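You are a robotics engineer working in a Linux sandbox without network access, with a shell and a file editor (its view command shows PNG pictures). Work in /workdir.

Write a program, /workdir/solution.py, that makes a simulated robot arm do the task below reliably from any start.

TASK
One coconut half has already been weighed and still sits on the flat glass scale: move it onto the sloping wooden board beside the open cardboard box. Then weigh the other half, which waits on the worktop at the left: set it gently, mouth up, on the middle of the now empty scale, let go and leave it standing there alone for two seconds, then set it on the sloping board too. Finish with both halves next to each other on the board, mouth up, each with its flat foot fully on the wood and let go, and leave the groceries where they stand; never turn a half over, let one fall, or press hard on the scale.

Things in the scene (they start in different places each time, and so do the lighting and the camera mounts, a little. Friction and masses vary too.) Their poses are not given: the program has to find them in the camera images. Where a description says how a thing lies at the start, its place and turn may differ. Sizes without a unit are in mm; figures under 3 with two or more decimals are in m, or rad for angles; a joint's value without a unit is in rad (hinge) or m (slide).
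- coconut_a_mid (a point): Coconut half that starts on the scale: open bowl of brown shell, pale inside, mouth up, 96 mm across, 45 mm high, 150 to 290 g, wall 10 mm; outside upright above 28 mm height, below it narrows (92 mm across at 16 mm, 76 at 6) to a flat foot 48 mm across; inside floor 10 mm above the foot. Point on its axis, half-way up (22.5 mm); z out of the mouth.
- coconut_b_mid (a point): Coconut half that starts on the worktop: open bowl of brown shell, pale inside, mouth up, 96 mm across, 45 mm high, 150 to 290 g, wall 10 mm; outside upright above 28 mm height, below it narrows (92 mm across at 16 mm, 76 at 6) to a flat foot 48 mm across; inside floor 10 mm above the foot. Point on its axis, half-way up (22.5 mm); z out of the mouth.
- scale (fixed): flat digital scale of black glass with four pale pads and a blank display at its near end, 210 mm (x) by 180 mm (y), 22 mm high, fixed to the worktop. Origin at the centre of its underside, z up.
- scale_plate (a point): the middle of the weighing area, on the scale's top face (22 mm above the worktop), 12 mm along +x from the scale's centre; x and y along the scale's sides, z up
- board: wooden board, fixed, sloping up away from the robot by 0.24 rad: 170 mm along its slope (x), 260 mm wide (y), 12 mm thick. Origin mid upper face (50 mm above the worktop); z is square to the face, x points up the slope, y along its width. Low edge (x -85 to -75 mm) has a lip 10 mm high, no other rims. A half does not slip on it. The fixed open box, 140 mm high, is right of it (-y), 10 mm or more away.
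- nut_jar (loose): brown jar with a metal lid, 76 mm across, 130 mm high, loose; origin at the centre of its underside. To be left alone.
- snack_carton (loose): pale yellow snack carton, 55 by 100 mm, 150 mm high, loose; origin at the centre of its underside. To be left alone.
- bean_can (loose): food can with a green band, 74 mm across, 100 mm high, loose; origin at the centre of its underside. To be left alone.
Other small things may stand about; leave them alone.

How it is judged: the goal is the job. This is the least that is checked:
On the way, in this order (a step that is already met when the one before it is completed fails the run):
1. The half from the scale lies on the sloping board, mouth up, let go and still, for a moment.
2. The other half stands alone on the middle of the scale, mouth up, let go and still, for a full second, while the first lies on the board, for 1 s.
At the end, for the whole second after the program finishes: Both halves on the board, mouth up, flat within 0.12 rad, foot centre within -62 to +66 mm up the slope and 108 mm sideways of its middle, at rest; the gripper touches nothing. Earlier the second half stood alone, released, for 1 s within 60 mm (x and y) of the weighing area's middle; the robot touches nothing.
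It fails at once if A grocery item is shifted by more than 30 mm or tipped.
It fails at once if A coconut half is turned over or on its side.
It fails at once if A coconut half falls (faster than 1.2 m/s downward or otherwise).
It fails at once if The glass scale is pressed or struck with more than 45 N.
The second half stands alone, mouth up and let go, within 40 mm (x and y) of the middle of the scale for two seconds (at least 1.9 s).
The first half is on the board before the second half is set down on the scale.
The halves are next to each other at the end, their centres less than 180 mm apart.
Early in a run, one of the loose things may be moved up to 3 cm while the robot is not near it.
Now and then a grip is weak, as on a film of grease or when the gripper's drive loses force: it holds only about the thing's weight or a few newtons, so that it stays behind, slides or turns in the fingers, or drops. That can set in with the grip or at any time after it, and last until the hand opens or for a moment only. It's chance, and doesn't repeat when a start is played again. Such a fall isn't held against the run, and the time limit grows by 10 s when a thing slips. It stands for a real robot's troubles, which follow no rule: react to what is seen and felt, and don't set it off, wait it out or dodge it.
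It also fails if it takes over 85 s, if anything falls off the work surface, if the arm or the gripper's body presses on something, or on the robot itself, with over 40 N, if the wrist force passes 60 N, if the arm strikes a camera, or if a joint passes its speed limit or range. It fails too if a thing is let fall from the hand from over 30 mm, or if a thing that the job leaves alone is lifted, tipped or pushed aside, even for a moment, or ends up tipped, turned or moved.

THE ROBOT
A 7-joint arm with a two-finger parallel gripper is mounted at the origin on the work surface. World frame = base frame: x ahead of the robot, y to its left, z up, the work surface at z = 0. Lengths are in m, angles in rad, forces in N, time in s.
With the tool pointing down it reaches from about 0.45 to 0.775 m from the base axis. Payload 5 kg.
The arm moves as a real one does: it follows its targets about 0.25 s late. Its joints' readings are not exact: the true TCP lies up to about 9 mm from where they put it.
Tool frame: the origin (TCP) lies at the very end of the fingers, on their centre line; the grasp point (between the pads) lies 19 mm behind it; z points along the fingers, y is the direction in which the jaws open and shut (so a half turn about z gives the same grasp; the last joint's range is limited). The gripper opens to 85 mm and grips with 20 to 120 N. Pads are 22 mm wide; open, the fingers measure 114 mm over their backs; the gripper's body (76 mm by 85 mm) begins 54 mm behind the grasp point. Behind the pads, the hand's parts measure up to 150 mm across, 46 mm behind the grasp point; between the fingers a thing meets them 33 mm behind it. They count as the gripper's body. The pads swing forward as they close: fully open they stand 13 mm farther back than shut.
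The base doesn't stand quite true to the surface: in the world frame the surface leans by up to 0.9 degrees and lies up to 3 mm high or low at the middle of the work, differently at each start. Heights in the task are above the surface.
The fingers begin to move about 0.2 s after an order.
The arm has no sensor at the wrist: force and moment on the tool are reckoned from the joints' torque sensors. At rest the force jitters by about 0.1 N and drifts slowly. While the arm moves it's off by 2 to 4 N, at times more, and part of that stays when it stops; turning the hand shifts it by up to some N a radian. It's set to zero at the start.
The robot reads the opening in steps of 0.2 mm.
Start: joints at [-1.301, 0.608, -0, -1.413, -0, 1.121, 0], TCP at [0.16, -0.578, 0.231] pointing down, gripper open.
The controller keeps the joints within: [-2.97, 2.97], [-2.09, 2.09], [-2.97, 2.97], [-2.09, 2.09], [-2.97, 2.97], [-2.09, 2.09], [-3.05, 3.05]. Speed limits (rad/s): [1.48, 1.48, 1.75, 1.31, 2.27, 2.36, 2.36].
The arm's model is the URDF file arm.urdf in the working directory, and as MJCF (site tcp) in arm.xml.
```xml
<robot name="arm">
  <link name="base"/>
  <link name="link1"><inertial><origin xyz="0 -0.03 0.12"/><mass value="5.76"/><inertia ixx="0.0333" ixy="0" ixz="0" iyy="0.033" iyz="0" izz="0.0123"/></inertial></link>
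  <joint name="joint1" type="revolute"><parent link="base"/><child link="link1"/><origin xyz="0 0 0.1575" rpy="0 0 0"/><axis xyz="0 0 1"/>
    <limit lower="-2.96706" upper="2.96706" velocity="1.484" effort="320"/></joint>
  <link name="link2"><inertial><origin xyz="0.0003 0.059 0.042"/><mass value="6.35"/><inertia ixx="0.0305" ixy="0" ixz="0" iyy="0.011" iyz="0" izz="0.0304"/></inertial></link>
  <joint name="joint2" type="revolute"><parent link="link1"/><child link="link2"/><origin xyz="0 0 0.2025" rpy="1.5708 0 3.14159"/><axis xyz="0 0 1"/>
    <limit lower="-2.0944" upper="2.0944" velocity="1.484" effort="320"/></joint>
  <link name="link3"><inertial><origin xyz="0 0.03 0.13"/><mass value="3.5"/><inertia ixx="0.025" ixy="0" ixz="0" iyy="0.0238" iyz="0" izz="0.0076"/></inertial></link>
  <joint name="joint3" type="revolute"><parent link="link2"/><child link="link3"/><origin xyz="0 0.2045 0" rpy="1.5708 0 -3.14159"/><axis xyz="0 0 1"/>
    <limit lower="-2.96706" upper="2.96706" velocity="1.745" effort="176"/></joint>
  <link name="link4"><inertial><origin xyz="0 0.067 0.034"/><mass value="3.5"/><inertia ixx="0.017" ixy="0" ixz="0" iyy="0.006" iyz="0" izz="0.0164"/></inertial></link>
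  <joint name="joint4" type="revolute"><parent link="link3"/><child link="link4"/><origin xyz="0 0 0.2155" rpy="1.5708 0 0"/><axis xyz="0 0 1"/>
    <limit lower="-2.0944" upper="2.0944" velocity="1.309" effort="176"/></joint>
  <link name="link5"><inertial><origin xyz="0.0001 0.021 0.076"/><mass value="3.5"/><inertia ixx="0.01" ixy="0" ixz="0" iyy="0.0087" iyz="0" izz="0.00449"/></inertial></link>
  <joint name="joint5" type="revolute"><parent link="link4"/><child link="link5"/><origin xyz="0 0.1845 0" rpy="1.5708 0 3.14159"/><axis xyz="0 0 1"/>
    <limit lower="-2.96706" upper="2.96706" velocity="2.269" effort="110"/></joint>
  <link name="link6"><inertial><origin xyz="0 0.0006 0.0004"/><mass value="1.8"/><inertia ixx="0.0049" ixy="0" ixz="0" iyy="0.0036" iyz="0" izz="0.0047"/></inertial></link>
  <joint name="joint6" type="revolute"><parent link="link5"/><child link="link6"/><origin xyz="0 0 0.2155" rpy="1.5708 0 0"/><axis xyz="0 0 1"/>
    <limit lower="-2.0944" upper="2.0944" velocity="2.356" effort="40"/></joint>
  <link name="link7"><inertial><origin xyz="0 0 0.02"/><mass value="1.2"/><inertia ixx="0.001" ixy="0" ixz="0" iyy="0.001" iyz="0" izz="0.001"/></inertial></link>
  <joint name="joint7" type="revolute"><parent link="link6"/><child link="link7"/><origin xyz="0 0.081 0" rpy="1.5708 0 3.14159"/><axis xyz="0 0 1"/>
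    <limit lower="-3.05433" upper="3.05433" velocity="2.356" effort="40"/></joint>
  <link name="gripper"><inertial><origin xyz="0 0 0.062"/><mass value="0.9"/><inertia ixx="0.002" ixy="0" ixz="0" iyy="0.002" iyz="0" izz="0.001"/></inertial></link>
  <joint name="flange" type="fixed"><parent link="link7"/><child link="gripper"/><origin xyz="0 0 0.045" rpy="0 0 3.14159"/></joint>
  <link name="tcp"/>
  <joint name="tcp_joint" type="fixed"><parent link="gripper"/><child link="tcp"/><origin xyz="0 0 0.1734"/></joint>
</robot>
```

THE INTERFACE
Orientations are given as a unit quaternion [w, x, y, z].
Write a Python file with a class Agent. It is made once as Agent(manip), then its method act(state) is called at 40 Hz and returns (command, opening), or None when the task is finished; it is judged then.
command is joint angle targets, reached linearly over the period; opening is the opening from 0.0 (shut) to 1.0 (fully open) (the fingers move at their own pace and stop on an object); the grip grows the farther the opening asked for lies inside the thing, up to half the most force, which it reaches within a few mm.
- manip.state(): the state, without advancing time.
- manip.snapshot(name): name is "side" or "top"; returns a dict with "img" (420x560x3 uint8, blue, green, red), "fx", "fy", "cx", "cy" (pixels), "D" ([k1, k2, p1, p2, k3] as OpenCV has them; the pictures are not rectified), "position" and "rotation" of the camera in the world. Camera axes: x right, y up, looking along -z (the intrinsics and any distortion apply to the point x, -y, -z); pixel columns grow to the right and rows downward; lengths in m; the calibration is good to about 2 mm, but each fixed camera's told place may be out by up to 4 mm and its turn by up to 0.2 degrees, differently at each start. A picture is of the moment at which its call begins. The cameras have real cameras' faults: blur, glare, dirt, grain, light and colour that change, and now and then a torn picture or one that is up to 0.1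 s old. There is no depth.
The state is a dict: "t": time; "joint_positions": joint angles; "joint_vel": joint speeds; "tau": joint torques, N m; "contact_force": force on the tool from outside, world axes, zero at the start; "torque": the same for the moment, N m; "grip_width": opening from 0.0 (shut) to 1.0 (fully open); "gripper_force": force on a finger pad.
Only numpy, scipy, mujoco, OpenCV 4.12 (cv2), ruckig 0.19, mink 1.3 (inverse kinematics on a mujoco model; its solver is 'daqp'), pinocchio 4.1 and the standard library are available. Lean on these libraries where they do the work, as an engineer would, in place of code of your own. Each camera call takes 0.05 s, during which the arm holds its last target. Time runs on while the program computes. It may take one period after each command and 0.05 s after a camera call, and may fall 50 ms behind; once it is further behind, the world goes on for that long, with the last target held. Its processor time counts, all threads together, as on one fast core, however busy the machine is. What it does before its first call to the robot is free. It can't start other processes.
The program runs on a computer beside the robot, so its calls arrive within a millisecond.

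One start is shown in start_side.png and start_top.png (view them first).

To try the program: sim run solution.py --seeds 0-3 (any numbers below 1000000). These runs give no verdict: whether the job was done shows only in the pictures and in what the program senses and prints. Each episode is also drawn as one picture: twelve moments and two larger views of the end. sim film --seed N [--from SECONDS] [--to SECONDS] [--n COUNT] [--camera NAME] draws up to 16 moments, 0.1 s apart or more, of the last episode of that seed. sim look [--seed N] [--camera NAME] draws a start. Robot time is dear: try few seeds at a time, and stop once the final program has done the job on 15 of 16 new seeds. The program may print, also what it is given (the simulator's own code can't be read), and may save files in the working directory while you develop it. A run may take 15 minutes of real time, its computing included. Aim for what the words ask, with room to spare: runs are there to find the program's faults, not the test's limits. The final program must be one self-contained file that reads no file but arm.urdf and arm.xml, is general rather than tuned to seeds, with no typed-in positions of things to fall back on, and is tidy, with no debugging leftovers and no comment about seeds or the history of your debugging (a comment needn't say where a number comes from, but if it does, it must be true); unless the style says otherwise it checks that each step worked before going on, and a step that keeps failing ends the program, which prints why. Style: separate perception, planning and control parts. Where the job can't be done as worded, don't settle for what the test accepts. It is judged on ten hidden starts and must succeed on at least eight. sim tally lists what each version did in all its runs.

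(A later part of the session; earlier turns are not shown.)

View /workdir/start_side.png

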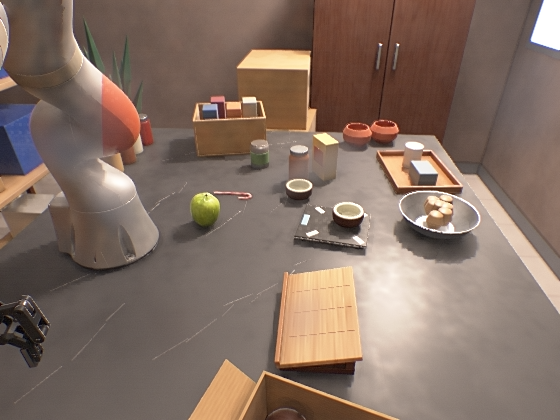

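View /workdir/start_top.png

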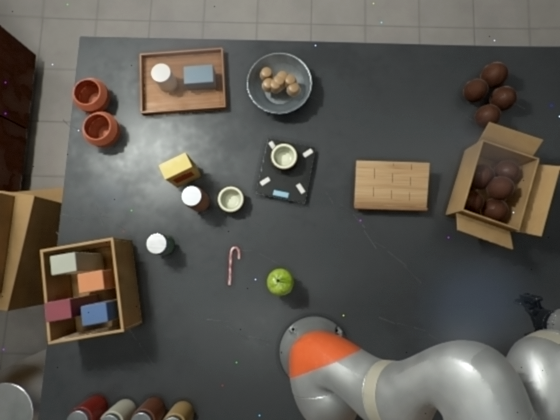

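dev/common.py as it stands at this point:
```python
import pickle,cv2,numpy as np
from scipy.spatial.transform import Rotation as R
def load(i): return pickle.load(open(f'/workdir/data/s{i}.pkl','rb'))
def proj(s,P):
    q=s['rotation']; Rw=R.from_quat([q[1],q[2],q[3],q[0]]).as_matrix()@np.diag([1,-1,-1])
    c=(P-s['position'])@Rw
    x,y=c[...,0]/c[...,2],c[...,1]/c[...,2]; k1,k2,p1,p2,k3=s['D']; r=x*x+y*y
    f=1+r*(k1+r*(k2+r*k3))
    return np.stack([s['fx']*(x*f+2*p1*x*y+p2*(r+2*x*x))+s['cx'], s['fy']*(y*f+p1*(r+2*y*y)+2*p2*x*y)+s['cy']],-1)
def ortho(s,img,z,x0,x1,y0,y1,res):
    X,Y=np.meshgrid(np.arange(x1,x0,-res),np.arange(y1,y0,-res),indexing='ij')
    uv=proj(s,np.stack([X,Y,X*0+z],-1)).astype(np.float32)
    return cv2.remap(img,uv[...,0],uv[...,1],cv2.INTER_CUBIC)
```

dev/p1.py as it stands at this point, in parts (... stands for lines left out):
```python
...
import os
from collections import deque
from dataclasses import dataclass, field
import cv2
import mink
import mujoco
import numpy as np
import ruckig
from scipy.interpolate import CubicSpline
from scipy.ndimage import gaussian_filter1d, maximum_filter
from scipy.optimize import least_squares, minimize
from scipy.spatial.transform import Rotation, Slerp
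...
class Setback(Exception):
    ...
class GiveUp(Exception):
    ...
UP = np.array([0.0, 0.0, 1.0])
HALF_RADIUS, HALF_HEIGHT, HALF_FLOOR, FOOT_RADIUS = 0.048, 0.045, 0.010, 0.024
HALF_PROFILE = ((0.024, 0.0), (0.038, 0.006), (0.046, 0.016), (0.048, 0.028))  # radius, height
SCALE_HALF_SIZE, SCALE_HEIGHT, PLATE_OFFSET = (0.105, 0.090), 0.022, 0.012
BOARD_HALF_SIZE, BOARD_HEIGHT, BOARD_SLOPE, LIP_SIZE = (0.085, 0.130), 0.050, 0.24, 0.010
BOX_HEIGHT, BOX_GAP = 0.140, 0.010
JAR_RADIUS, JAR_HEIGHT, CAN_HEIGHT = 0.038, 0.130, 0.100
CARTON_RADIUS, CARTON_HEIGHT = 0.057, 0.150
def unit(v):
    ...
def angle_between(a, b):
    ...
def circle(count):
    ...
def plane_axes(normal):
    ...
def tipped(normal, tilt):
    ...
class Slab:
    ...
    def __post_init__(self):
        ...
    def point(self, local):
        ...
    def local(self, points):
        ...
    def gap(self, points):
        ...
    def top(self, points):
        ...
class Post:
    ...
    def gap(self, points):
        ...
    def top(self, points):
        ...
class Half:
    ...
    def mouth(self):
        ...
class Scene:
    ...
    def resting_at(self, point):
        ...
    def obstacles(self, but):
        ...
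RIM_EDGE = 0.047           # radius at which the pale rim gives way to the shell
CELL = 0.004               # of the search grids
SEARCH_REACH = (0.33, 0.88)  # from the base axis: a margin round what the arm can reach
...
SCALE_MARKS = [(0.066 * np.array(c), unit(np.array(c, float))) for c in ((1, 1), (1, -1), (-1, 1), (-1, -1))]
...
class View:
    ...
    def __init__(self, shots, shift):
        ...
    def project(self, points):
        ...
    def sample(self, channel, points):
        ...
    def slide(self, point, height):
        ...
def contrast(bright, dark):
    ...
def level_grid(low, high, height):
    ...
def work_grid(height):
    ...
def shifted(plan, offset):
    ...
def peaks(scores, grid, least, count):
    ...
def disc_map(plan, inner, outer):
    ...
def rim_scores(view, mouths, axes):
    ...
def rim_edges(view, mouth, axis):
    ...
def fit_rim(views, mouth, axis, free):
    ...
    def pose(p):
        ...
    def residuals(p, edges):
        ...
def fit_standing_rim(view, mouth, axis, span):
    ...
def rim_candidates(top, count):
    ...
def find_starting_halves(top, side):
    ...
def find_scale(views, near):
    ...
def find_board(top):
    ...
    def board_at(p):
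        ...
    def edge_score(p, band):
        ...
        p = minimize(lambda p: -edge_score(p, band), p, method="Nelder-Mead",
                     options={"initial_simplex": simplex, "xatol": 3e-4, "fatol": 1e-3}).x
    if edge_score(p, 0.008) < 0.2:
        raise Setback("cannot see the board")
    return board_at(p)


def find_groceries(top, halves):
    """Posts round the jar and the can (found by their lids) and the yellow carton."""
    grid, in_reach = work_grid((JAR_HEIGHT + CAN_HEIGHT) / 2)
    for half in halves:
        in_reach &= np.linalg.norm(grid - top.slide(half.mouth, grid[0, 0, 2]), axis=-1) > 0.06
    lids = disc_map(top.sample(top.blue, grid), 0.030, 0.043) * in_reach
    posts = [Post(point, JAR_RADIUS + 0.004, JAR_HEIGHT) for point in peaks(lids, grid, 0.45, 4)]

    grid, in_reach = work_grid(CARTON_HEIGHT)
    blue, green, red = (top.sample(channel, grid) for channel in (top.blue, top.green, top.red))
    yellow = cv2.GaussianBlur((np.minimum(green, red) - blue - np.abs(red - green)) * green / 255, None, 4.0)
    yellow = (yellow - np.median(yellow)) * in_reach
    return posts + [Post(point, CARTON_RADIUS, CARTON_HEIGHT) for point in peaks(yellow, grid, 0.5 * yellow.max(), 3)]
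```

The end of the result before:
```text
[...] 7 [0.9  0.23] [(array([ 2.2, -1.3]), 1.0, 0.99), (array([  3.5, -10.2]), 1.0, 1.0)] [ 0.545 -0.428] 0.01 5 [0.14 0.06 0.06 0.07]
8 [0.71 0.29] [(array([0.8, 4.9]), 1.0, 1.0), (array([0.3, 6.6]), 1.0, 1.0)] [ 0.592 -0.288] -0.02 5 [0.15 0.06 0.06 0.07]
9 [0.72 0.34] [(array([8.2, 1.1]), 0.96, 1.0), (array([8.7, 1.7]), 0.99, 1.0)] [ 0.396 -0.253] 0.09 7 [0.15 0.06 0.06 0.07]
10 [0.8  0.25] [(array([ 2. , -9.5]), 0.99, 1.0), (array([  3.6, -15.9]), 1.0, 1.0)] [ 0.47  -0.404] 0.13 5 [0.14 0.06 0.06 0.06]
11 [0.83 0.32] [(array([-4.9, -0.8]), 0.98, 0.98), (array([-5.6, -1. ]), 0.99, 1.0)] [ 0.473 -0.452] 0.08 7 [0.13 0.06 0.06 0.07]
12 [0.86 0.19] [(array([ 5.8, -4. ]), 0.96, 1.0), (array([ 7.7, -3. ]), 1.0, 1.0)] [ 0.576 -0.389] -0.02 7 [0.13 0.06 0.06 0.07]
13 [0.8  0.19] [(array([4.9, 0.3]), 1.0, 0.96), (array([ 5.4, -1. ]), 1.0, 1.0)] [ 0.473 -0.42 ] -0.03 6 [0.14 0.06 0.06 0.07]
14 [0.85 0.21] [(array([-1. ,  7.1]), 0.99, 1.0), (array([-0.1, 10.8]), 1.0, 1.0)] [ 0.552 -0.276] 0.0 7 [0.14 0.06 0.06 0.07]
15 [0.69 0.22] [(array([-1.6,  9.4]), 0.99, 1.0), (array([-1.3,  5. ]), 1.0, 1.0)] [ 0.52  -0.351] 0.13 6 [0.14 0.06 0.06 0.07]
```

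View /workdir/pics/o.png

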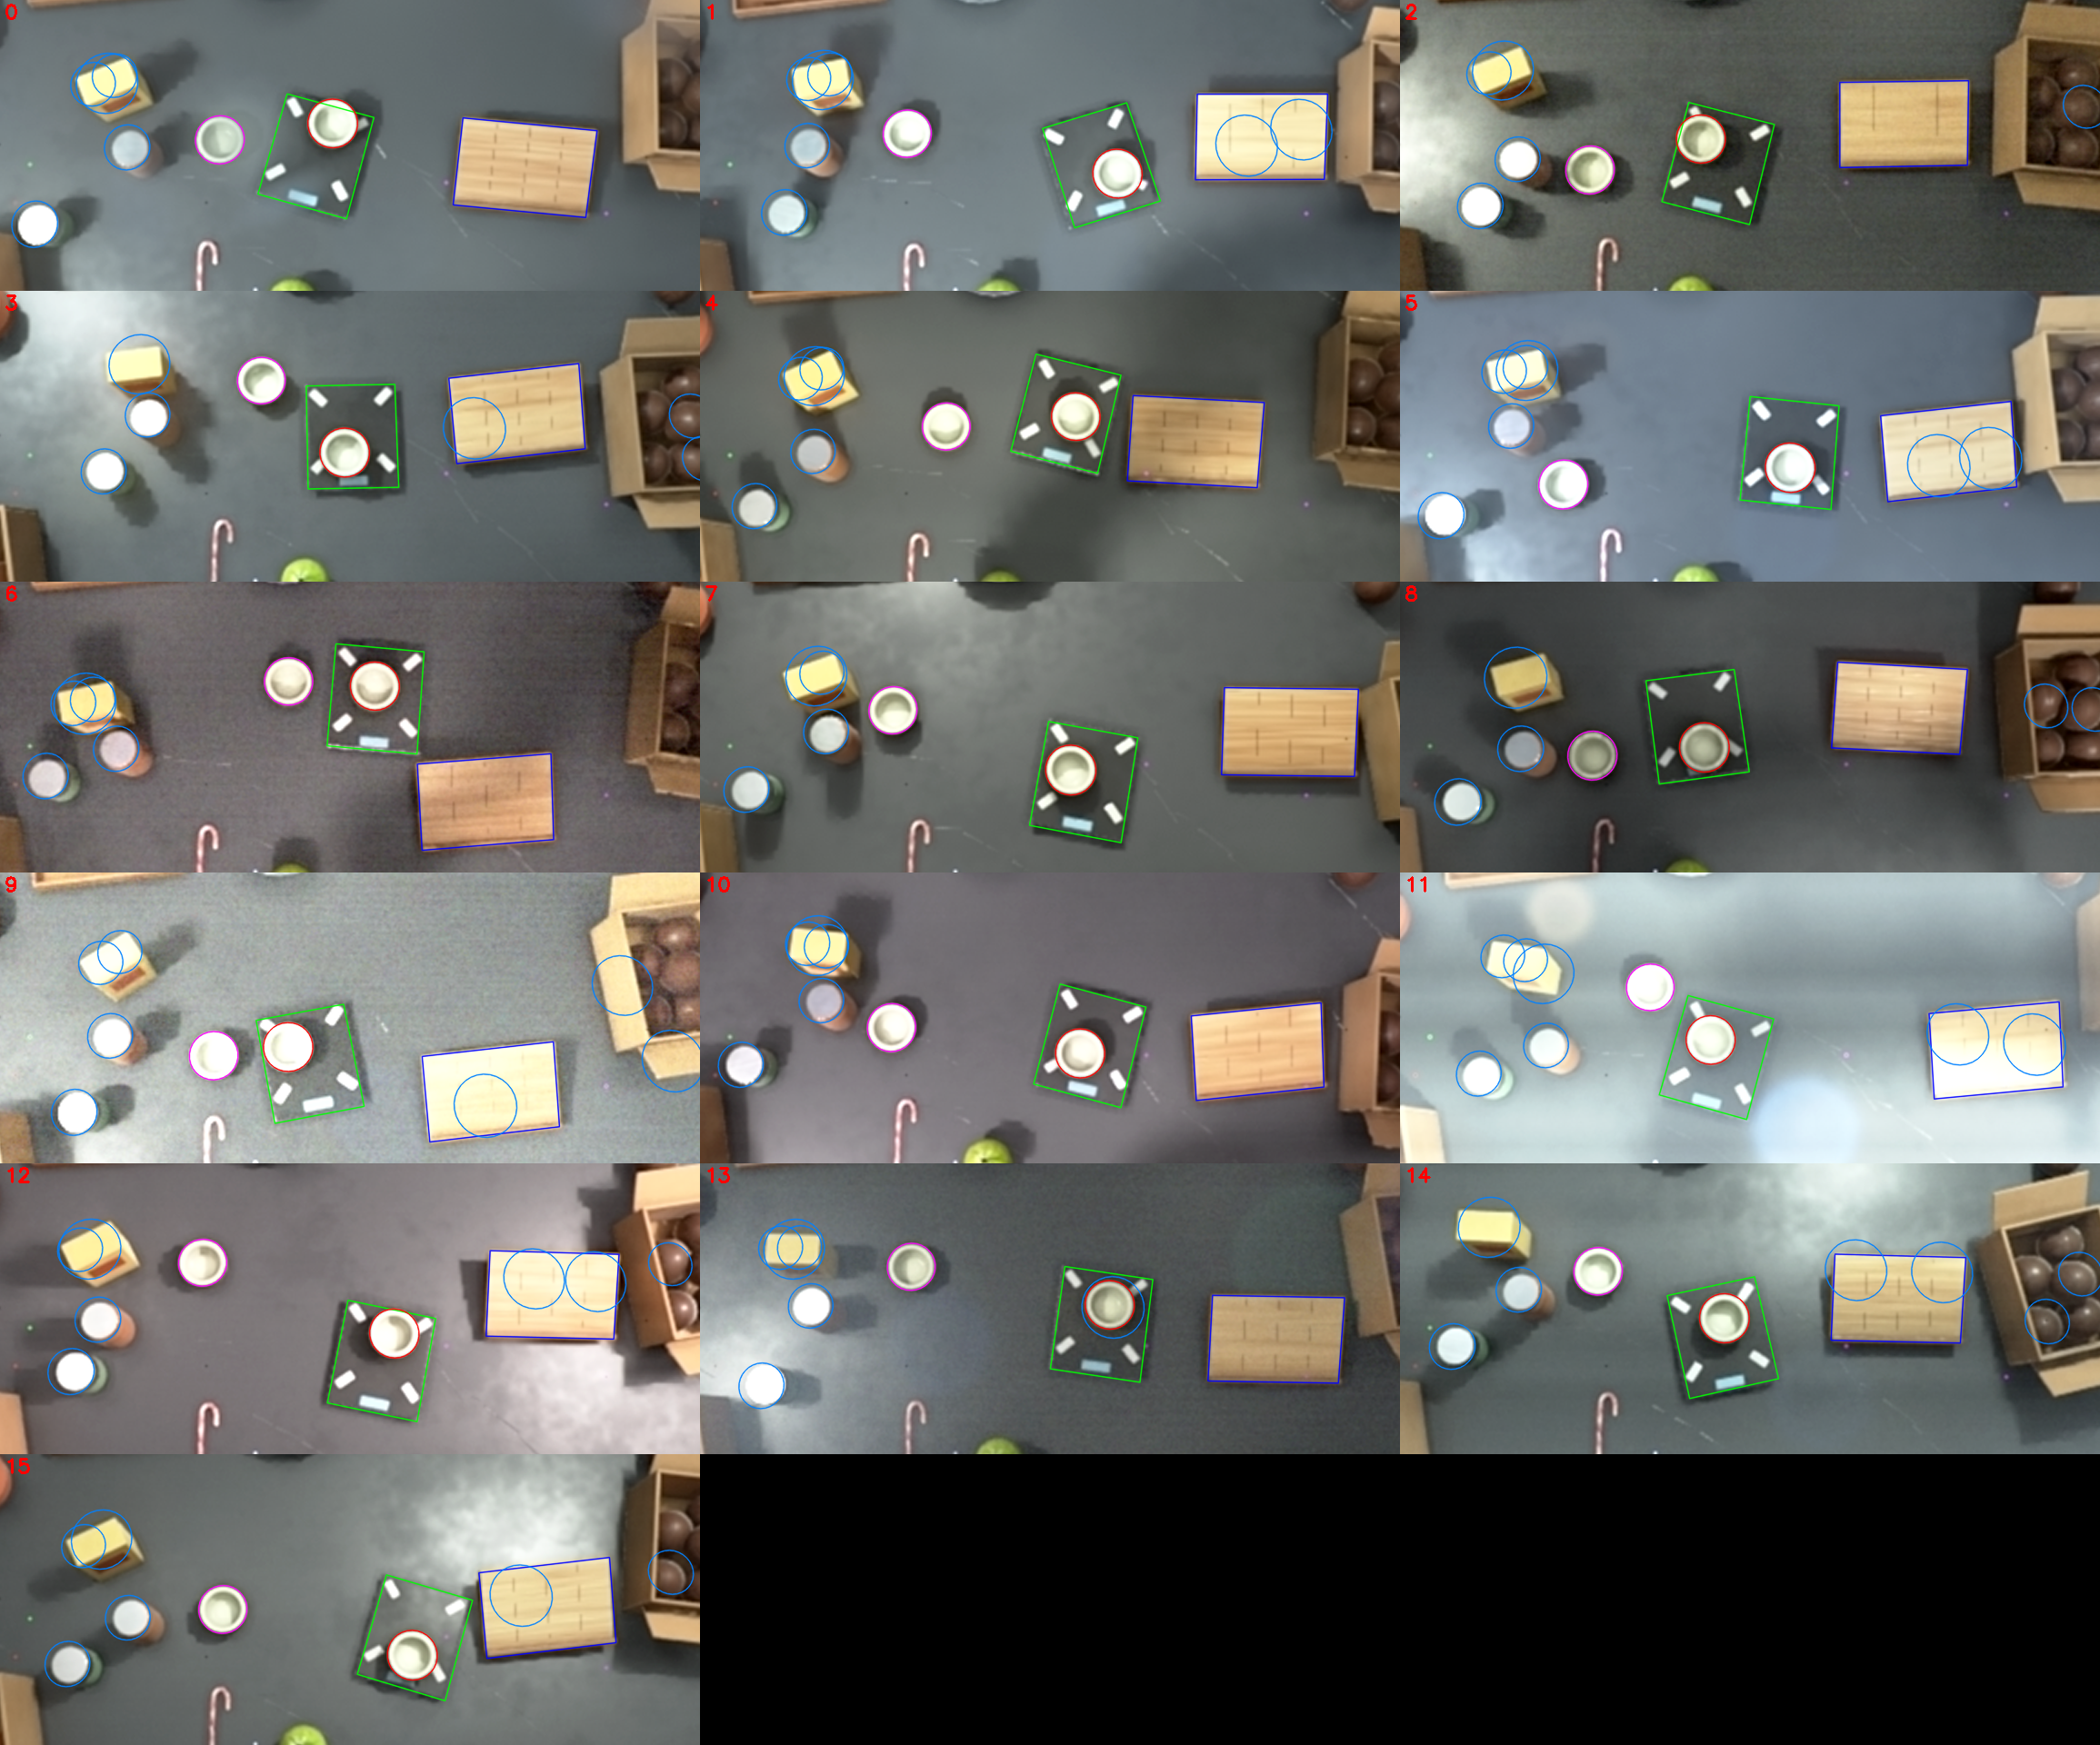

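```bash
cd /workdir; python - <<'E'
s=open('dev/p1.py').read()
s=s[:s.index("def find_groceries")]
open('dev/p1.py','w').write(s)
E
cat > dev/p2.py <<'E'
def find_groceries(top, scene):
    """Posts round the jar and the can (found by their lids) and the yellow carton, left of the scale."""
    def region(height):
        grid, allowed = work_grid(height)
        allowed &= (grid[..., 1] > scene.scale.origin[1]) & (scene.scale.gap(grid) > 0.02)
        for half in scene.halves.values():
            allowed &= np.linalg.norm(grid - top.slide(half.mouth, height), axis=-1) > 0.06
        return grid, allowed

    grid, allowed = region((JAR_HEIGHT + CAN_HEIGHT) / 2)
    lids = disc_map(top.sample(top.blue, grid), 0.030, 0.043) * allowed
    posts = [Post(point, JAR_RADIUS + 0.004, JAR_HEIGHT) for point in peaks(lids, grid, 0.45, 4)]

    grid, allowed = region(CARTON_HEIGHT)
    blue, green, red = (top.sample(channel, grid) for channel in (top.blue, top.green, top.red))
    yellow = cv2.GaussianBlur((np.minimum(green, red) - blue - np.abs(red - green)) * green / 255, None, 4.0)
    yellow = (yellow - np.median(yellow)) * allowed
    return posts + [Post(point, CARTON_RADIUS, CARTON_HEIGHT) for point in peaks(yellow, grid, 0.0, 1)]


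def match_rim(top, side, candidate, scene):
    """Score and pose of a half, maybe leaning, whose rim the top view shows at `candidate`."""
    resting = scene.resting_at(top.slide(candidate, scene.resting_at(candidate).mouth[2]))
    tilts = np.vstack([np.zeros((1, 2)), *(size * circle(12) for size in (0.15, 0.3, 0.45, 0.6))])
    rises = np.arange(-0.024, 0.033, 0.004)
    mouths = top.slide(candidate, resting.mouth[2] + rises)[:, None, None]
    mouths = mouths + np.array([-0.004, 0, 0.004])[:, None, None] * side.axes[:, 0]
    mouths, axes = np.broadcast_arrays(mouths, tipped(resting.axis, tilts))
    scores = rim_scores(side, mouths, axes) - 0.1 * np.linalg.norm(tilts, axis=-1)
    best = np.unravel_index(scores.argmax(), scores.shape)
    mouth, axis = fit_rim([top, side], mouths[best], axes[best], (0.01, 0.01, 0.01, 0.2, 0.2))
    score = min(float(rim_scores(view, mouth[None], axis)[0]) for view in (top, side))
    return score, Half(mouth - HALF_HEIGHT * axis, axis)


class Eyes:
    """Keeps the scene up to date. The top camera sets the frame; the side one is aligned to it."""

    def __init__(self, manip):
        self.manip = manip
        self.side_shift = np.zeros(3)
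        self.side_bias = {}   # per half: what is left between the two cameras where it stands
        self.positions = {}

    def view(self, name):
        view = View([self.manip.snapshot(name) for _ in range(3)], self.side_shift * (name == "side"))
        self.positions[name] = view.position
        return view

    def survey(self):
        """Find everything. Half "A" is the one on the scale."""
        self.side_shift = np.zeros(3)
        top, side = self.view("top"), self.view("side")
        mouths = find_starting_halves(top, side)
        scales = [find_scale((top, side), mouth) for mouth in mouths]
        first = int(scales[1][0] > scales[0][0])
        if scales[first][0] < 0.45:
            raise Setback("cannot see the scale under either half")
        scene = Scene(scales[first][1], find_board(top))
        gaps = {}
        for name, mouth, support in (("A", mouths[first], scene.scale), ("B", mouths[1 - first], scene.worktop)):
            mouth = top.slide(mouth, support.origin[2] + HALF_HEIGHT)
            scene.halves[name] = Half(mouth - HALF_HEIGHT * UP, UP, support)
            gaps[name] = mouth - fit_standing_rim(side, mouth, UP, 0.024)[0]
        self.side_shift = (gaps["A"] + gaps["B"]) / 2
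        self.side_bias = {name: gap - self.side_shift for name, gap in gaps.items()}
        scene.groceries = find_groceries(top, scene)
        return scene

    def refresh_from_top(self, scene, name):
        """Catch up with a standing half and the groceries, which may have been moved a little."""
        top, half = self.view("top"), scene.halves[name]
        mouth, score = fit_standing_rim(top, half.mouth, half.axis, 0.036)
        if score > 0.6:
            half.foot = mouth - HALF_HEIGHT * half.axis
        scene.groceries = find_groceries(top, scene)

    def has_moved(self, scene, name):
        """Whether the side camera, which sees under the hand, finds a half away from its place."""
        half = scene.halves[name]
        expected = half.mouth - self.side_bias[name]
        mouth, score = fit_standing_rim(self.view("side"), expected, half.axis, 0.036)
        return score > 0.6 and np.linalg.norm(mouth - expected) > 0.007

    def locate(self, scene, names, reach):
        """Find the named halves with both cameras, each within `reach` of where it was last known."""
        top, side = self.view("top"), self.view("side")
        candidates = rim_candidates(top, 12)
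        for name in names:
            last = scene.halves[name].mouth
            near = [c for c in candidates if np.linalg.norm((top.slide(c, last[2]) - last)[:2]) < reach
                    and all(np.linalg.norm((top.slide(c, half.mouth[2]) - half.mouth)[:2]) > HALF_RADIUS
                            for other, half in scene.halves.items() if other != name)]
            score, half = max((match_rim(top, side, c, scene) for c in near[:4]),
                              key=lambda match: match[0], default=(0.0, None))
            if score < 0.35:
                raise Setback(f"cannot see half {name} mouth up")
            resting = scene.resting_at(half.foot)
            self.side_bias[name] = np.zeros(3)
            if angle_between(half.axis, resting.axis) < 0.13 and abs(half.foot[2] - resting.foot[2]) < 0.016:
                mouth = top.slide(half.mouth, resting.mouth[2])
                self.side_bias[name] = mouth - fit_standing_rim(side, mouth, resting.axis, 0.024)[0]
                half = Half(mouth - HALF_HEIGHT * resting.axis, resting.axis, resting.support)
            scene.halves[name] = half


# ======================================================================================
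# Planning
# ======================================================================================

MAX_OPENING = 0.085
PICK_OPENING, RELEASE_OPENING = 0.070, 0.046
PINCH_RADIUS = 0.0422      # from the half's axis to the middle between the shut pads
PINCH_HEIGHT = 0.027       # of the fingertips above the foot: the pads cover the upright wall
HOVER_HEIGHT = 0.100       # of the TCP above the foot, before a pick
TRAVEL_HEIGHT = 0.22       # of the empty hand: clear of the groceries and the box
CARRY_CLEARANCE = 0.022    # under a carried half: low, so that a slip does no harm
HALF_SPACING = 0.120       # between the halves' centres on the board
SHOULDER = np.array([0.0, 0.0, 0.36])
WRIST_TO_TCP, WRIST_REACH = 0.2994, (0.422, 0.800)
JOINT_SPEEDS = np.array([1.48, 1.48, 1.75, 1.31, 2.27, 2.36, 2.36])


@dataclass
class Pose:
    position: np.ndarray
    rotation: np.ndarray

    def moved(self, offset):
        return Pose(self.position + offset, self.rotation)

    def at_height(self, height):
        return Pose(np.append(self.position[:2], height), self.rotation)

    @property
    def back(self):
        """The direction from the fingertips to the wrist."""
        return -self.rotation[:, 2]


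@dataclass
class Grasp:
    """A hold on a half's wall. `side` is +1 if the tool's y points out of the half, else -1."""
    pose: Pose
    side: int

    @property
    def foot_in_tool(self):
        return np.array([0.0, -self.side * PINCH_RADIUS, PINCH_HEIGHT])

    def half_at(self, pose):
        return Half(pose.position + pose.rotation @ self.foot_in_tool, pose.back)


class Kinematics:
    def __init__(self):
        path = os.path.join(os.path.dirname(os.path.abspath(__file__)), "arm.xml")
        self.model = mujoco.MjModel.from_xml_path(path if os.path.exists(path) else "arm.xml")
        self.data = mujoco.MjData(self.model)
        self.configuration = mink.Configuration(self.model)
        self.task = mink.FrameTask("tcp", "site", position_cost=1.0, orientation_cost=0.5)
        self.elbow_up = mink.PostureTask(self.model, cost=[0, 0, 0.05, 0, 0, 0, 0])
        self.elbow_up.set_target(np.zeros(7))
        self.limits = [mink.ConfigurationLimit(self.model, min_distance_from_limits=0.02)]

    def pose(self, joints):
        self.data.qpos[:] = joints
        mujoco.mj_kinematics(self.model, self.data)
        return Pose(self.data.site_xpos[0].copy(), self.data.site_xmat[0].reshape(3, 3).copy())

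    def solve(self, pose, joints):
        """Joint angles for `pose`, near `joints`."""
        self.configuration.update(joints)
        self.task.set_target(mink.SE3.from_rotation_and_translation(mink.SO3.from_matrix(pose.rotation),
                                                                    pose.position))
        for _ in range(30):
            step = mink.solve_ik(self.configuration, [self.task, self.elbow_up], 1.0, "daqp", 1e-6,
                                 limits=self.limits)
            self.configuration.integrate_inplace(step, 1.0)
            if np.abs(step).max() < 1e-3:
                break
        if np.linalg.norm(self.task.compute_error(self.configuration)) > 0.004:
            raise Setback("a pose is out of the arm's reach")
        return self.configuration.q.copy()


def in_reach(pose):
    distance = np.linalg.norm(pose.position + WRIST_TO_TCP * pose.back - SHOULDER)
    return WRIST_REACH[0] < distance < WRIST_REACH[1]


def wrist_turn(pose):
    """About what the last joint's angle is at `pose`."""
    x, y = pose.position[:2]
    jaws = pose.rotation[:, 1]
    return float(np.arctan2(-(x * jaws[0] + y * jaws[1]), y * jaws[0] - x * jaws[1]))


def tip_setback(opening):
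    """How far the fingertips stand behind the TCP: they swing on links, 13 mm back when fully open."""
    return 0.013 * (opening / MAX_OPENING) ** 2.25


def hand_points(pose, opening):
    """Points on the outside of the fingers, their links, the gripper's body and the wrist."""
    finger = opening / 2 + 0.0145
    layers = ((0.011, finger, 0.0), (0.014, finger, 0.03), (0.020, 0.075, 0.06),
              (0.038, 0.043, 0.073), (0.045, 0.045, 0.15))
    local = [(i * x, j * y, -back) for x, y, back in layers for i in (-1, 0, 1) for j in (-1, -0.5, 0.5, 1)]
    return pose.position + np.array(local) @ pose.rotation.T


def crowding(points, obstacles):
    """A cost that is 1 for each obstacle the points touch and fades with their distance from it."""
    clearances = [np.maximum(o.gap(points), points[:, 2] - o.top(points)).min() for o in obstacles]
    return sum(np.exp(-c / (0.02 if isinstance(o, Post) else 0.008)) for c, o in zip(clearances, obstacles))


def grasps_round(half, sides, opening, depth, obstacles, hand):
    """Cost and grasp for each reachable way to hold `half`, coming from the pose `hand`."""
    for outward in circle(24) @ plane_axes(half.axis):
        for side in sides:
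            y, z = side * outward, -half.axis
            pose = Pose(half.foot + PINCH_RADIUS * outward + PINCH_HEIGHT * half.axis,
                        np.column_stack([np.cross(y, z), y, z]))
            if abs(wrist_turn(pose)) > 2.5 or not (in_reach(pose) and in_reach(pose.moved(0.04 * pose.back))):
                continue
            cost = crowding(hand_points(pose.moved(-depth * half.axis), opening), obstacles)
            cost += 0.03 * abs(wrist_turn(pose) - wrist_turn(hand)) + 0.02 * abs(wrist_turn(pose))
            cost += 0.10 * max(0.0, -outward[1])   # the hand would hide the half from the side camera
            yield cost, Grasp(pose, side)


def cheapest(options, what):
    cost, grasp = min(options, key=lambda option: option[0], default=(np.inf, None))
    if cost > 3.0:
        raise GiveUp(f"there is no free and reachable way to {what}")
    return grasp


def plan_pick(scene, name, hand):
    half = scene.halves[name]
    depth = PINCH_HEIGHT - HALF_FLOOR if half.support else 0.0
    return cheapest(grasps_round(half, (1, -1), PICK_OPENING, depth, scene.obstacles(name), hand),
                    f"grip half {name}")


def board_spots(scene, name):
    """Cost and board coordinates of places for a half: A on the box's side, B next to A."""
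    if name == "A":
        across = [(0.0, -0.055)]
    else:
        first = scene.board.local(scene.halves["A"].foot)[1]
        across = [(0.0, first + way * HALF_SPACING) for way in (1, -1) if abs(first + way * HALF_SPACING) < 0.095]
    return [(cost + extra, (along, y)) for cost, y in across for extra, along in ((0.0, 0.008), (0.3, 0.036))]


def plan_place(scene, name, support, grasp):
    """The grasp as it will be when the half stands on the scale's middle or on its spot on the board."""
    spots = board_spots(scene, name) if support is scene.board else [(0.0, (PLATE_OFFSET, 0.0))]
    obstacles = scene.obstacles(name)
    # Where the arm cannot lean as far as the board, the half is set down a little short of flat.
    leans = ((0.0, support.normal), (1.0, unit(support.normal + 0.8 * UP)))
    return cheapest(((spot_cost + lean_cost + cost, option)
                     for spot_cost, spot in spots for lean_cost, axis in leans
                     for cost, option in grasps_round(Half(support.point(spot), axis), (grasp.side,),
                                                      RELEASE_OPENING, 0.0, obstacles, grasp.pose)),
                    f"set half {name} down")


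def sweep(start, end):
    """Poses from `start` to `end` on an arc round the base, the wrist turning within its range."""
    def polar(pose):
        x, y, z = pose.position
        bearing, turn = np.arctan2(y, x), wrist_turn(pose)
        heading = Rotation.from_euler("z", bearing - turn)
        return np.array([np.hypot(x, y), bearing, z, turn]), Rotation.from_matrix(pose.rotation) * (
            heading * Rotation.from_matrix([[0, -1, 0], [-1, 0, 0], [0, 0, -1]]) * Rotation.from_euler("z", 0)).inv()

    raise NotImplementedError
E
python - <<'E'
import mujoco,numpy as np
m=mujoco.MjModel.from_xml_path('/workdir/arm.xml'); d=mujoco.MjData(m)
for q in ([0,.608,0,-1.413,0,1.121,0],[0,.608,0,-1.413,0,1.121,.5],[.5,.608,0,-1.413,0,1.121,0]):
    d.qpos[:]=q; mujoco.mj_kinematics(m,d); print(d.site_xpos[0].round(3)); print(d.site_xmat[0].reshape(3,3).round(2))
print(d.xpos.round(3))
E
```

```text
[ 0.6   -0.     0.231]
[[ 1.  0. -0.]
 [ 0. -1.  0.]
 [-0. -0. -1.]]
[ 0.6   -0.     0.231]
[[ 0.88 -0.48 -0.  ]
 [-0.48 -0.88  0.  ]
 [-0.    0.   -1.  ]]
[0.526 0.288 0.231]
[[ 0.88  0.48 -0.  ]
 [ 0.48 -0.88 -0.  ]
 [-0.   -0.   -1.  ]]
[[0.    0.    0.   ]
 [0.    0.    0.158]
 [0.    0.    0.36 ]
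 [0.103 0.056 0.528]
 [0.211 0.115 0.705]
 [0.356 0.195 0.624]
 [0.527 0.288 0.531]
 [0.527 0.288 0.45 ]
 [0.527 0.288 0.405]]
```

```bash
cd /workdir; python - <<'E'
s=open('dev/p2.py').read()
s=s[:s.index("def sweep(start")]
open('dev/p2.py','w').write(s)
E
cat > dev/p3.py <<'E'
def upright(heading):
    return Rotation.from_euler("z", heading).as_matrix() * [1, -1, -1]


def to_polar(pose):
    """Radius, bearing, height, wrist turn and lean: straight lines in these arc round the base."""
    x, y, z = pose.position
    bearing, turn = np.arctan2(y, x), wrist_turn(pose)
    lean = Rotation.from_matrix(pose.rotation @ upright(bearing - turn).T).as_rotvec()
    return np.array([np.hypot(x, y), bearing, z, turn, *lean])


def from_polar(polar):
    radius, bearing, z, turn = polar[:4]
    return Pose(np.array([radius * np.cos(bearing), radius * np.sin(bearing), z]),
                Rotation.from_rotvec(polar[4:]).as_matrix() @ upright(bearing - turn))


def route(waypoints, rounding=0.012, spacing=0.012):
    """Evenly spaced poses through the waypoints, with rounded corners."""
    polars = np.array([to_polar(pose) for pose in waypoints])
    lengths = np.linalg.norm(np.diff(polars, axis=0) * [1, 0.55, 1, 0.1, 0.3, 0.3, 0.3], axis=1)
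    along = np.append(0, np.cumsum(lengths + 1e-6))
    count = int(along[-1] / spacing) + 3
    samples = np.column_stack([np.interp(np.linspace(0, along[-1], count), along, c) for c in polars.T])
    padded = np.pad(samples, ((count, count), (0, 0)), "reflect", reflect_type="odd")
    return [from_polar(polar) for polar in gaussian_filter1d(padded, rounding / spacing, axis=0)[count:-count]]


def travel_route(start, end):
    """The empty hand's way: up, across above everything, and down."""
    if np.linalg.norm((end.position - start.position)[:2]) < 0.03:
        return route([start, end])
    return route([start, start.at_height(max(start.position[2], TRAVEL_HEIGHT)),
                  end.at_height(max(end.position[2], TRAVEL_HEIGHT)), end], rounding=0.02)


def carry_route(grasp, start, end, obstacles):
    """The way of a held half from the hand's pose `start` to `end`, following the ground at a small height."""
    feet = [Pose(grasp.half_at(pose).foot, pose.rotation) for pose in (start, end)]
    poses = [foot.moved(-foot.rotation @ grasp.foot_in_tool) for foot in route(feet)]
    shell = np.array([(*(radius * d), -height) for radius, height in HALF_PROFILE for d in circle(24)])
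    points = np.array([np.vstack([pose.position + (grasp.foot_in_tool + shell) @ pose.rotation.T,
                                  hand_points(pose, 0.012)]) for pose in poses])
    rises = np.zeros(len(poses))
    for obstacle in obstacles:
        gaps = obstacle.gap(points)
        # A neighbour at either end must not count as something to climb over.
        margin = min(0.012, gaps[[0, -1]].min() - 0.002) if isinstance(obstacle, Post) else 0.012
        short = obstacle.top(points) + CARRY_CLEARANCE - points[..., 2]
        rises = np.maximum(rises, np.where(gaps < margin, short, 0).max(1))
    steps = np.arange(len(poses))
    rises = (rises - 0.008 * np.abs(steps - steps[:, None])).max(1)
    return route([start, *(pose.moved(rise * UP) for pose, rise in zip(poses, rises)), end])


def plan_lookout(kinematics, joints, sights):
    """The nearest pose at which the arm blocks none of the `sights` (camera position, point)."""
    here = to_polar(kinematics.pose(joints))
    shares = np.linspace(0, 1, 60)[:, None]
    lines = np.vstack([point + shares * (camera - point) for camera, point in sights])
    best = (-np.inf, None)
    for bearing in sorted(np.arange(-0.9, 0.91, 0.1), key=lambda bearing: abs(bearing - here[1])):
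        pose = from_polar(np.array([0.48, bearing, TRAVEL_HEIGHT, here[3], 0, 0, 0]))
        tcp = kinematics.pose(kinematics.solve(pose, np.append(bearing, joints[1:]))).position
        links = np.vstack([kinematics.data.xpos[2:], tcp + 0.05 * UP])
        room = np.linalg.norm(lines - links[:, None], axis=-1).min()
        best = max(best, (room, pose), key=lambda option: option[0])
        if room > 0.135:
            break
    return best[1]


# ======================================================================================
# Control
# ======================================================================================

PERIOD = 1 / 40
TOUCH_SPEED = 0.006        # the arm is stiff and late: a touch peaks at about 3 N per mm/s
TOUCH_FORCE, BUMP_FORCE = 3.0, 15.0
HELD_OPENING = (0.008, 0.016)   # with the 10 mm wall squarely between the pads


class Arm:
    """Motions as generators: each step leaves the next command in `joints` and `opening`.

    Poses are in the cameras' frame; `offset` is what the joint readings differ from it by.
    """

    def __init__(self):
        self.kinematics = Kinematics()
        self.offset = np.zeros(3)
        self.state = self.joints = None
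        self.opening = MAX_OPENING

    def update(self, state):
        self.state = state
        if self.joints is None:
            self.joints = np.array(state["joint_positions"])

    @property
    def time(self):
        return self.state["t"]

    @property
    def gap(self):
        return self.state["grip_width"] * MAX_OPENING

    @property
    def target(self):
        return self.kinematics.pose(self.joints).moved(-self.offset)

    @property
    def pose(self):
        return self.kinematics.pose(self.state["joint_positions"]).moved(-self.offset)

    def aim(self, pose):
        self.joints = self.kinematics.solve(pose.moved(self.offset), self.joints)

    def wait(self, seconds, watch=None):
        end = self.time + seconds
        while self.time < end:
            yield
            if watch:
                watch()

    def settle(self, within=0.002, watch=None):
        """Wait for the arm to catch up with its target."""
        end = self.time + 1.5
        while self.time < end and np.linalg.norm(self.pose.position - self.target.position) > within:
            yield from self.wait(PERIOD / 2, watch)

    def follow(self, poses, speed, watch=None):
        """Run along `poses` from rest to rest. Stops on a bump, or when `watch` raises."""
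        joints = [self.joints]
        for pose in poses[1:]:
            joints.append(self.kinematics.solve(pose.moved(self.offset), joints[-1]))
        path = CubicSpline(np.linspace(0, 1, len(joints)), joints)
        stride = np.linalg.norm(np.diff([pose.position for pose in poses], axis=0), axis=1).max()
        rate = min(speed / (stride * (len(poses) - 1) + 1e-4),
                   np.min(0.65 * JOINT_SPEEDS / (np.abs(path(path.x, 1)).max(0) + 1e-4)))
        timing, trajectory = ruckig.InputParameter(1), ruckig.Trajectory(1)
        timing.current_position, timing.target_position = [0.0], [1.0]
        timing.max_velocity, timing.max_acceleration, timing.max_jerk = [rate], [4 * rate], [40 * rate]
        ruckig.Ruckig(1).calculate(timing, trajectory)
        force = np.array(self.state["contact_force"])
        for t in np.arange(PERIOD, trajectory.duration + PERIOD, PERIOD):
            self.joints = path(trajectory.at_time(min(t, trajectory.duration))[0][0])
            yield
            if np.linalg.norm(self.state["contact_force"] - force) > BUMP_FORCE:
                self.aim(self.pose.moved(0.005 * UP))
                raise Setback("the hand bumped into something")
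            if watch:
                watch()

    def move_to(self, pose, speed, watch=None):
        yield from self.follow(route([self.target, pose]), speed, watch)

    def touch_down(self, depth, felt=lambda: False, watch=None):
        """Creep down by up to `depth`. Returns the pose of the first contact, or None."""
        goal = self.target
        pushes = deque(maxlen=20)
        for _ in range(int(depth / TOUCH_SPEED / PERIOD)):
            goal = goal.moved(-TOUCH_SPEED * PERIOD * UP)
            self.aim(goal)
            yield
            if watch:
                watch()
            pushes.append(self.state["contact_force"][2])
            if felt() or pushes[-1] - np.median(pushes) > TOUCH_FORCE:
                contact = goal.at_height(self.pose.position[2])
                self.aim(contact.moved(0.003 * UP))   # a brief pull cuts the overshoot short
                yield
                yield
                self.aim(contact)
                return contact
        return None

    def set_fingers(self, opening):
        """Open or shut the fingers and wait until they have stopped."""
        self.opening = opening
        yield from self.wait(0.3)
        gaps, end = deque(maxlen=5), self.time + 1.5
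        while self.time < end and (len(gaps) < gaps.maxlen or np.ptp(gaps) > 0.0003):
            gaps.append(self.gap)
            yield


# ======================================================================================
# The job
# ======================================================================================

TRAVEL_SPEED, CARRY_SPEED, APPROACH_SPEED = 0.5, 0.2, 0.12
TRIES = 4
WEIGHING_TIME = 2.5
# How far off a support's height may be: before any touch, after one elsewhere, after one on it.
FIRST_DOUBT, NEW_SUPPORT_DOUBT, KNOWN_SUPPORT_DOUBT = 0.014, 0.010, 0.005


class Job:
    def __init__(self, manip):
        self.arm, self.eyes = Arm(), Eyes(manip)
        self.scene = None
        self.height_offsets = {}   # per support: the arm's height offset, as felt there
        self.released_at = 0.0

    def say(self, message):
        print(f"{self.arm.time:5.1f} s: {message}")

    def run(self):
        yield from self.survey()
        scene = self.scene
        yield from self.deliver("A", scene.board)
        self.eyes.refresh_from_top(scene, "B")
        yield from self.deliver("B", scene.scale)
        yield from self.arm.wait(self.released_at + WEIGHING_TIME - self.arm.time)
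        yield from self.deliver("B", scene.board)
        for name in "AB":
            if not self.in_place(name, scene.board):
                yield from self.deliver(name, scene.board)
        self.say("done: both halves stand on the board")

    def survey(self):
        for _ in range(TRIES):
            try:
                self.scene = self.eyes.survey()
                return
            except Setback as setback:
                self.say(setback)
                yield from self.arm.wait(0.5)
        raise GiveUp("the scene could not be made out")

    def deliver(self, name, support):
        """Move a half to `support` and see that it stands there; try again if it does not."""
        for _ in range(TRIES):
            put = None
            try:
                grasp = yield from self.pick(name)
                put = yield from self.place(name, support, grasp)
            except Setback as setback:
                self.say(f"half {name}: {setback}")
                yield from self.let_go()
            yield from self.inspect(name)
            half = self.scene.halves[name]
            if put is not None and half.support is support and np.linalg.norm(put - half.foot) < 0.02:
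                self.arm.offset[:2] += (put - half.foot)[:2]
            if self.in_place(name, support):
                self.say(f"half {name} stands on the {'scale' if support is self.scene.scale else 'board'}")
                return
        raise GiveUp(f"half {name} was not in its place after {TRIES} tries")

    def in_place(self, name, support):
        half = self.scene.halves[name]
        if half.support is not support:
            return False
        x, y = support.local(half.foot)
        if support is self.scene.scale:
            return max(abs(x - PLATE_OFFSET), abs(y)) < 0.025
        apart = np.linalg.norm(half.foot - self.scene.halves["A"].foot)
        leaves_room = abs(y) > 0.03 or name == "B"
        return -0.035 < x < 0.052 and abs(y) < 0.098 and apart < 0.16 and leaves_room

    def height_doubt(self, support):
        """Take up the height offset known for `support`, and say how far off it may be."""
        if id(support) in self.height_offsets:
            self.arm.offset[2] = self.height_offsets[id(support)]
            return KNOWN_SUPPORT_DOUBT
        return NEW_SUPPORT_DOUBT if self.height_offsets else FIRST_DOUBT

    def note_height(self, support, felt, expected):
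        self.arm.offset[2] += felt.position[2] - expected.position[2]
        self.height_offsets[id(support)] = self.arm.offset[2]

    def pick(self, name):
        arm, scene = self.arm, self.scene
        half = scene.halves[name]
        doubt = self.height_doubt(half.support)
        grasp = plan_pick(scene, name, arm.target)
        arm.opening = PICK_OPENING
        hover = grasp.pose.moved(0.04 * half.axis + (HOVER_HEIGHT - PINCH_HEIGHT - 0.04) * UP)
        yield from arm.follow(travel_route(arm.target, hover), TRAVEL_SPEED)
        yield from arm.settle(0.01)
        if self.eyes.has_moved(scene, name):
            raise Setback("it is not where it was")

        # The inner finger feels for the bowl's floor, which gives the depth of the grip.
        floor = grasp.pose.moved((HALF_FLOOR - PINCH_HEIGHT - tip_setback(PICK_OPENING)) * half.axis)
        mouth = grasp.pose.moved(0.025 * half.axis)
        start = floor.moved(doubt * UP) if half.support else grasp.pose
        yield from arm.follow(route([arm.target, mouth, start]), APPROACH_SPEED)
        if half.support:
            yield from arm.settle()
            contact = yield from arm.touch_down(2 * doubt + 0.004, lambda: arm.state["gripper_force"] > 0.3)
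            if contact is None:
                raise Setback("the finger did not find its floor")
            self.note_height(half.support, contact, floor)
            yield from arm.move_to(grasp.pose, APPROACH_SPEED)
        yield from arm.settle(0.006)
        yield from arm.set_fingers(0.0)
        if not HELD_OPENING[0] < arm.gap < HELD_OPENING[1]:
            raise Setback(f"the fingers shut to {arm.gap * 1000:.1f} mm, not on its wall")
        return grasp

    def place(self, name, support, grasp):
        """Carry the held half to `support` and let go of it there. Returns where its foot was put."""
        arm, scene = self.arm, self.scene

        def watch():
            if not HELD_OPENING[0] < arm.gap < HELD_OPENING[1]:
                scene.halves[name] = grasp.half_at(arm.pose)
                raise Setback(f"it slipped (fingers at {arm.gap * 1000:.1f} mm)")

        goal = plan_place(scene, name, support, grasp)
        yield from arm.move_to(arm.target.moved(CARRY_CLEARANCE * UP), APPROACH_SPEED, watch)
        doubt = self.height_doubt(support)
        above = goal.pose.moved(CARRY_CLEARANCE * UP)
        yield from arm.follow(carry_route(grasp, arm.target, above, scene.obstacles(name)), CARRY_SPEED, watch)
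        yield from arm.settle(0.004, watch)
        self.check_hold(name, grasp)
        yield from arm.move_to(goal.pose.moved(doubt * UP), 0.04, watch)
        yield from arm.settle(0.002, watch)
        contact = yield from arm.touch_down(2 * doubt + 0.004, watch=watch)
        scene.halves[name] = goal.half_at(goal.pose)
        if contact is None:
            raise Setback("it did not touch down")
        self.note_height(support, contact, goal.pose)
        yield from self.let_go()
        return scene.halves[name].foot

    def check_hold(self, name, grasp):
        pass

    def let_go(self):
        """Open the fingers and draw them out of the half."""
        arm = self.arm
        yield from arm.set_fingers(max(arm.opening, RELEASE_OPENING))
        self.released_at = arm.time
        yield from arm.move_to(arm.target.moved(0.035 * arm.target.back), APPROACH_SPEED)

    def inspect(self, name):
        """Take the arm out of the cameras' way and find the half again."""
        arm, scene, cameras = self.arm, self.scene, self.eyes.positions
        sights = [(camera, scene.halves[name].mouth) for camera in cameras.values()]
        sights += [(cameras["top"], half.mouth) for half in scene.halves.values()]
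        yield from arm.follow(travel_route(arm.target, plan_lookout(arm.kinematics, arm.joints, sights)),
                              TRAVEL_SPEED)
        yield from arm.settle(0.02)
        for reach in (0.06, 0.15, 0.3, 0.6):
            try:
                return self.eyes.locate(scene, [name], reach)
            except Setback as setback:
                problem = setback
                yield
        raise GiveUp(problem)


class Agent:
    def __init__(self, manip):
        self.job = Job(manip)
        self.steps = self.job.run()

    def act(self, state):
        arm = self.job.arm
        arm.update(state)
        try:
            next(self.steps)
        except StopIteration:
            return None
        except (GiveUp, Setback) as problem:
            self.job.say(f"giving up: {problem}")
            return None
        return arm.joints, arm.opening / MAX_OPENING
E
cat dev/p1.py dev/p2.py dev/p3.py > solution.py
cat > dev/tail.py <<'E'


# ---- development logging ----
import pickle, time as _time
_Base = Agent
class _Spy:
    def __init__(s, m): s.m=m; s.shots=[]; s.t=0
    def snapshot(s, n):
        r=s.m.snapshot(n); s.shots.append((s.t,n,r)); return r
    def state(s): return s.m.state()
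class Agent(_Base):
    def __init__(s, manip):
        s.spy=_Spy(manip); super().__init__(s.spy); s.log=[]; s.notes=[]; s.last=None
        j=s.job
        nh=j.note_height
        def note(sup,felt,exp,*a):
            nh(sup,felt,exp,*a); j.say('  touch dz %.1f offset %s gap %.1f'%((felt.position[2]-exp.position[2])*1e3,np.round(j.arm.offset*1e3,1),j.arm.gap*1e3))
        j.note_height=note
        lo=j.eyes.locate
        def loc(scene,name,*a):
            n=name[0]; was=scene.halves[n].foot.copy(); r=lo(scene,name,*a); h=scene.halves[n]
            j.say('  seen %s moved %s local %s'%(n,np.round((h.foot-was)*1e3,1),None if h.support is None else np.round(h.support.local(h.foot)*1e3))); return r
        j.eyes.locate=loc
    def act(s, st):
        s.spy.t=st['t']; r=super().act(st); a=s.job.arm
        g=s.steps; names=[]
        while g is not None and getattr(g,'gi_frame',None): names.append(g.gi_code.co_name); g=g.gi_yieldfrom
        s.log.append((st['t'],'/'.join(names[2:]),a.pose,a.target.position,st['contact_force'],st['torque'],a.gap,st['gripper_force'],st['joint_positions']))
        if r is None or len(s.log)%200==0:
            k='%.4f'%s.spy.shots[0][2]['position'][2]+'_%.4f'%s.spy.shots[0][2]['position'][0]
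            if len(s.log)==200: print('KEY',k)
            pickle.dump([(l[0],l[1],l[2].position,l[2].rotation,*l[3:]) for l in s.log],open('/workdir/data/log_%s.pkl'%k,'wb'))
            if r is None: pickle.dump(s.spy.shots,open('/workdir/data/shots_%s.pkl'%k,'wb'))
        return r
E
cat > dev/go.sh <<'E'
cd /workdir; cat solution.py dev/tail.py > logged.py; sim run logged.py --seeds $1 | tee /tmp/o.txt
awk '/^seed/{s=$2; sub(":","",s)} /KEY/{print "mv data/log_"$2".pkl data/log"s".pkl; mv data/shots_"$2".pkl data/shots"s".pkl"}' /tmp/o.txt | sh 2>/dev/null
E
cat > dev/plan_test.py <<'E'
import sys,time; sys.path.insert(0,'/workdir')
from common import load
from solution import *
class M:
    def __init__(s,d): s.d=d; s.i=0
    def snapshot(s,n): s.i+=1; return s.d[n][s.i%4]
K=Kinematics()
def ik(poses,q):
    for p in poses: q=K.solve(p,q)
    return q
for i in range(16):
    d=load(i); e=Eyes(M(d)); sc=e.survey(); q=d['st']['joint_positions']; out=[]
    for name,sup in (('A',sc.board),('B',sc.scale),('B',sc.board)):
        t0=time.process_time()
        g=plan_pick(sc,name,K.pose(q)); q=ik(travel_route(K.pose(q),g.pose),q)
        goal=plan_place(sc,name,sup,g)
        r=carry_route(g,g.pose.moved(.022*UP),goal.pose.moved(.022*UP),sc.obstacles(name)); q=ik(r,q)
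        sc.halves[name]=sc.resting_at(goal.half_at(goal.pose).foot)
        az=lambda g: round(np.degrees(np.arctan2(*(g.side*g.pose.rotation[:2,1])[::-1])))
        sights=[(c,sc.halves[name].mouth) for c in e.positions.values()]+[(e.positions['top'],h.mouth) for h in sc.halves.values()]
        lo=plan_lookout(K,q,sights); b0=q[0]; q7=q[6]; q=ik(travel_route(K.pose(q),lo),q)
        out.append('az %4d>%4d q7 %4.1f h%3d x%2d lean%.2f look%+.1f %.2fs'%(az(g),az(goal),q7,max(g.half_at(p).foot[2] for p in r)*1e3,sup.local(sc.halves[name].foot)[0]*1e3,angle_between(goal.pose.back,UP),q[0]-b0,time.process_time()-t0))
    print(i,len(sc.groceries),' | '.join(out))
E
OMP_NUM_THREADS=1 python dev/plan_test.py
```

```text
0 5 az  135>  90 q7 -0.9 h 89 x 7 lean0.24 look-0.2 0.06s | az  180> 165 q7 -1.1 h 44 x12 lean0.00 look+0.3 0.04s | az  165>  90 q7 -0.6 h 79 x 8 lean0.24 look+0.4 0.05s
1 5 az   90>  61 q7 -0.3 h 75 x 8 lean0.24 look-0.1 0.05s | az  180> 135 q7 -0.9 h 44 x12 lean0.00 look+0.4 0.05s | az  135>  90 q7 -0.7 h 75 x 7 lean0.24 look-0.3 0.05s
2 5 az   60>  31 q7  0.4 h 83 x 7 lean0.24 look-0.2 0.06s | az  -90> 180 q7  1.7 h 44 x12 lean0.00 look+0.4 0.04s | az  180> 119 q7  2.1 h 75 x 8 lean0.24 look-0.3 0.05s
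3 5 az  105>  61 q7 -0.2 h 80 x 7 lean0.24 look-0.2 0.06s | az  165> 150 q7 -0.9 h 44 x12 lean0.00 look+0.4 0.04s | az  150> 105 q7 -0.8 h 78 x 8 lean0.24 look-0.3 0.05s
4 5 az   90>  61 q7 -0.1 h 85 x 7 lean0.24 look-0.2 0.05s | az  120>  90 q7  0.1 h 44 x12 lean0.00 look+0.3 0.04s | az   90>  90 q7 -0.4 h 83 x 8 lean0.24 look+0.4 0.05s
5 5 az   90>  61 q7 -0.4 h 84 x 7 lean0.24 look-0.2 0.06s | az  165> 105 q7 -0.3 h 44 x11 lean0.00 look+0.3 0.05s | az  105>  31 q7  0.3 h 82 x 7 lean0.24 look-0.3 0.05s
6 5 az  165> 105 q7 -1.3 h 94 x 7 lean0.24 look-0.2 0.05s | az  150> 135 q7 -0.8 h 44 x11 lean0.00 look+0.3 0.04s | az  135>  15 q7  0.6 h 95 x35 lean0.24 look-0.5 0.04s
7 5 az   90>  46 q7 -0.1 h 80 x 8 lean0.24 look-0.2 0.06s | az  -60>   0 q7 -1.6 h 44 x11 lean0.00 look+0.6 0.05s | az    0>  15 q7 -2.6 h 74 x 8 lean0.24 look-0.3 0.05s
8 5 az  135>  90 q7 -0.7 h 76 x 8 lean0.24 look-0.2 0.06s | az  180> 150 q7 -0.8 h 44 x11 lean0.00 look+0.3 0.04s | az  150>  90 q7 -0.4 h 76 x 7 lean0.24 look+0.4 0.05s
9 5 az  165>  90 q7 -1.0 h 95 x 8 lean0.24 look-0.2 0.06s | az  165> 135 q7 -0.5 h 44 x11 lean0.00 look+0.3 0.04s | az  135>  15 q7  0.6 h 91 x35 lean0.24 look-0.5 0.04s
10 5 az   90>  46 q7 -0.2 h 89 x 8 lean0.24 look-0.1 0.05s | az  165> 120 q7 -0.6 h 44 x12 lean0.00 look+0.4 0.05s | az  120>  31 q7  0.2 h 83 x 8 lean0.24 look-0.2 0.05s
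11 5 az  120>  61 q7 -0.5 h 95 x 7 lean0.24 look+0.5 0.06s | az  165> 150 q7 -0.8 h 44 x11 lean0.00 look+0.3 0.04s | az  150>  31 q7  0.1 h 84 x 7 lean0.24 look+0.5 0.05s
12 5 az   90>  61 q7 -0.3 h 75 x 7 lean0.24 look-0.1 0.05s | az    0>   0 q7 -1.7 h 44 x11 lean0.00 look+0.6 0.05s | az    0>  15 q7 -2.5 h 73 x 7 lean0.24 look-0.3 0.05s
13 5 az   90>  46 q7 -0.2 h 90 x 8 lean0.24 look-0.1 0.05s | az    0>   0 q7 -1.7 h 44 x11 lean0.00 look+0.4 0.05s | az    0>  15 q7 -2.7 h 80 x 8 lean0.24 look-0.2 0.05s
14 5 az  105>  61 q7 -0.2 h 79 x 8 lean0.24 look-0.2 0.06s | az  -15>   0 q7 -1.4 h 44 x12 lean0.00 look+0.4 0.04s | az    0>  15 q7 -2.3 h 74 x 7 lean0.24 look-0.3 0.05s
15 5 az   90>  61 q7 -0.3 h 76 x 7 lean0.24 look-0.1 0.05s | az  180> 135 q7 -0.9 h 44 x11 lean0.00 look+0.4 0.05s | az  135> 105 q7 -1.0 h 76 x 7 lean0.24 look-0.3 0.04s
```

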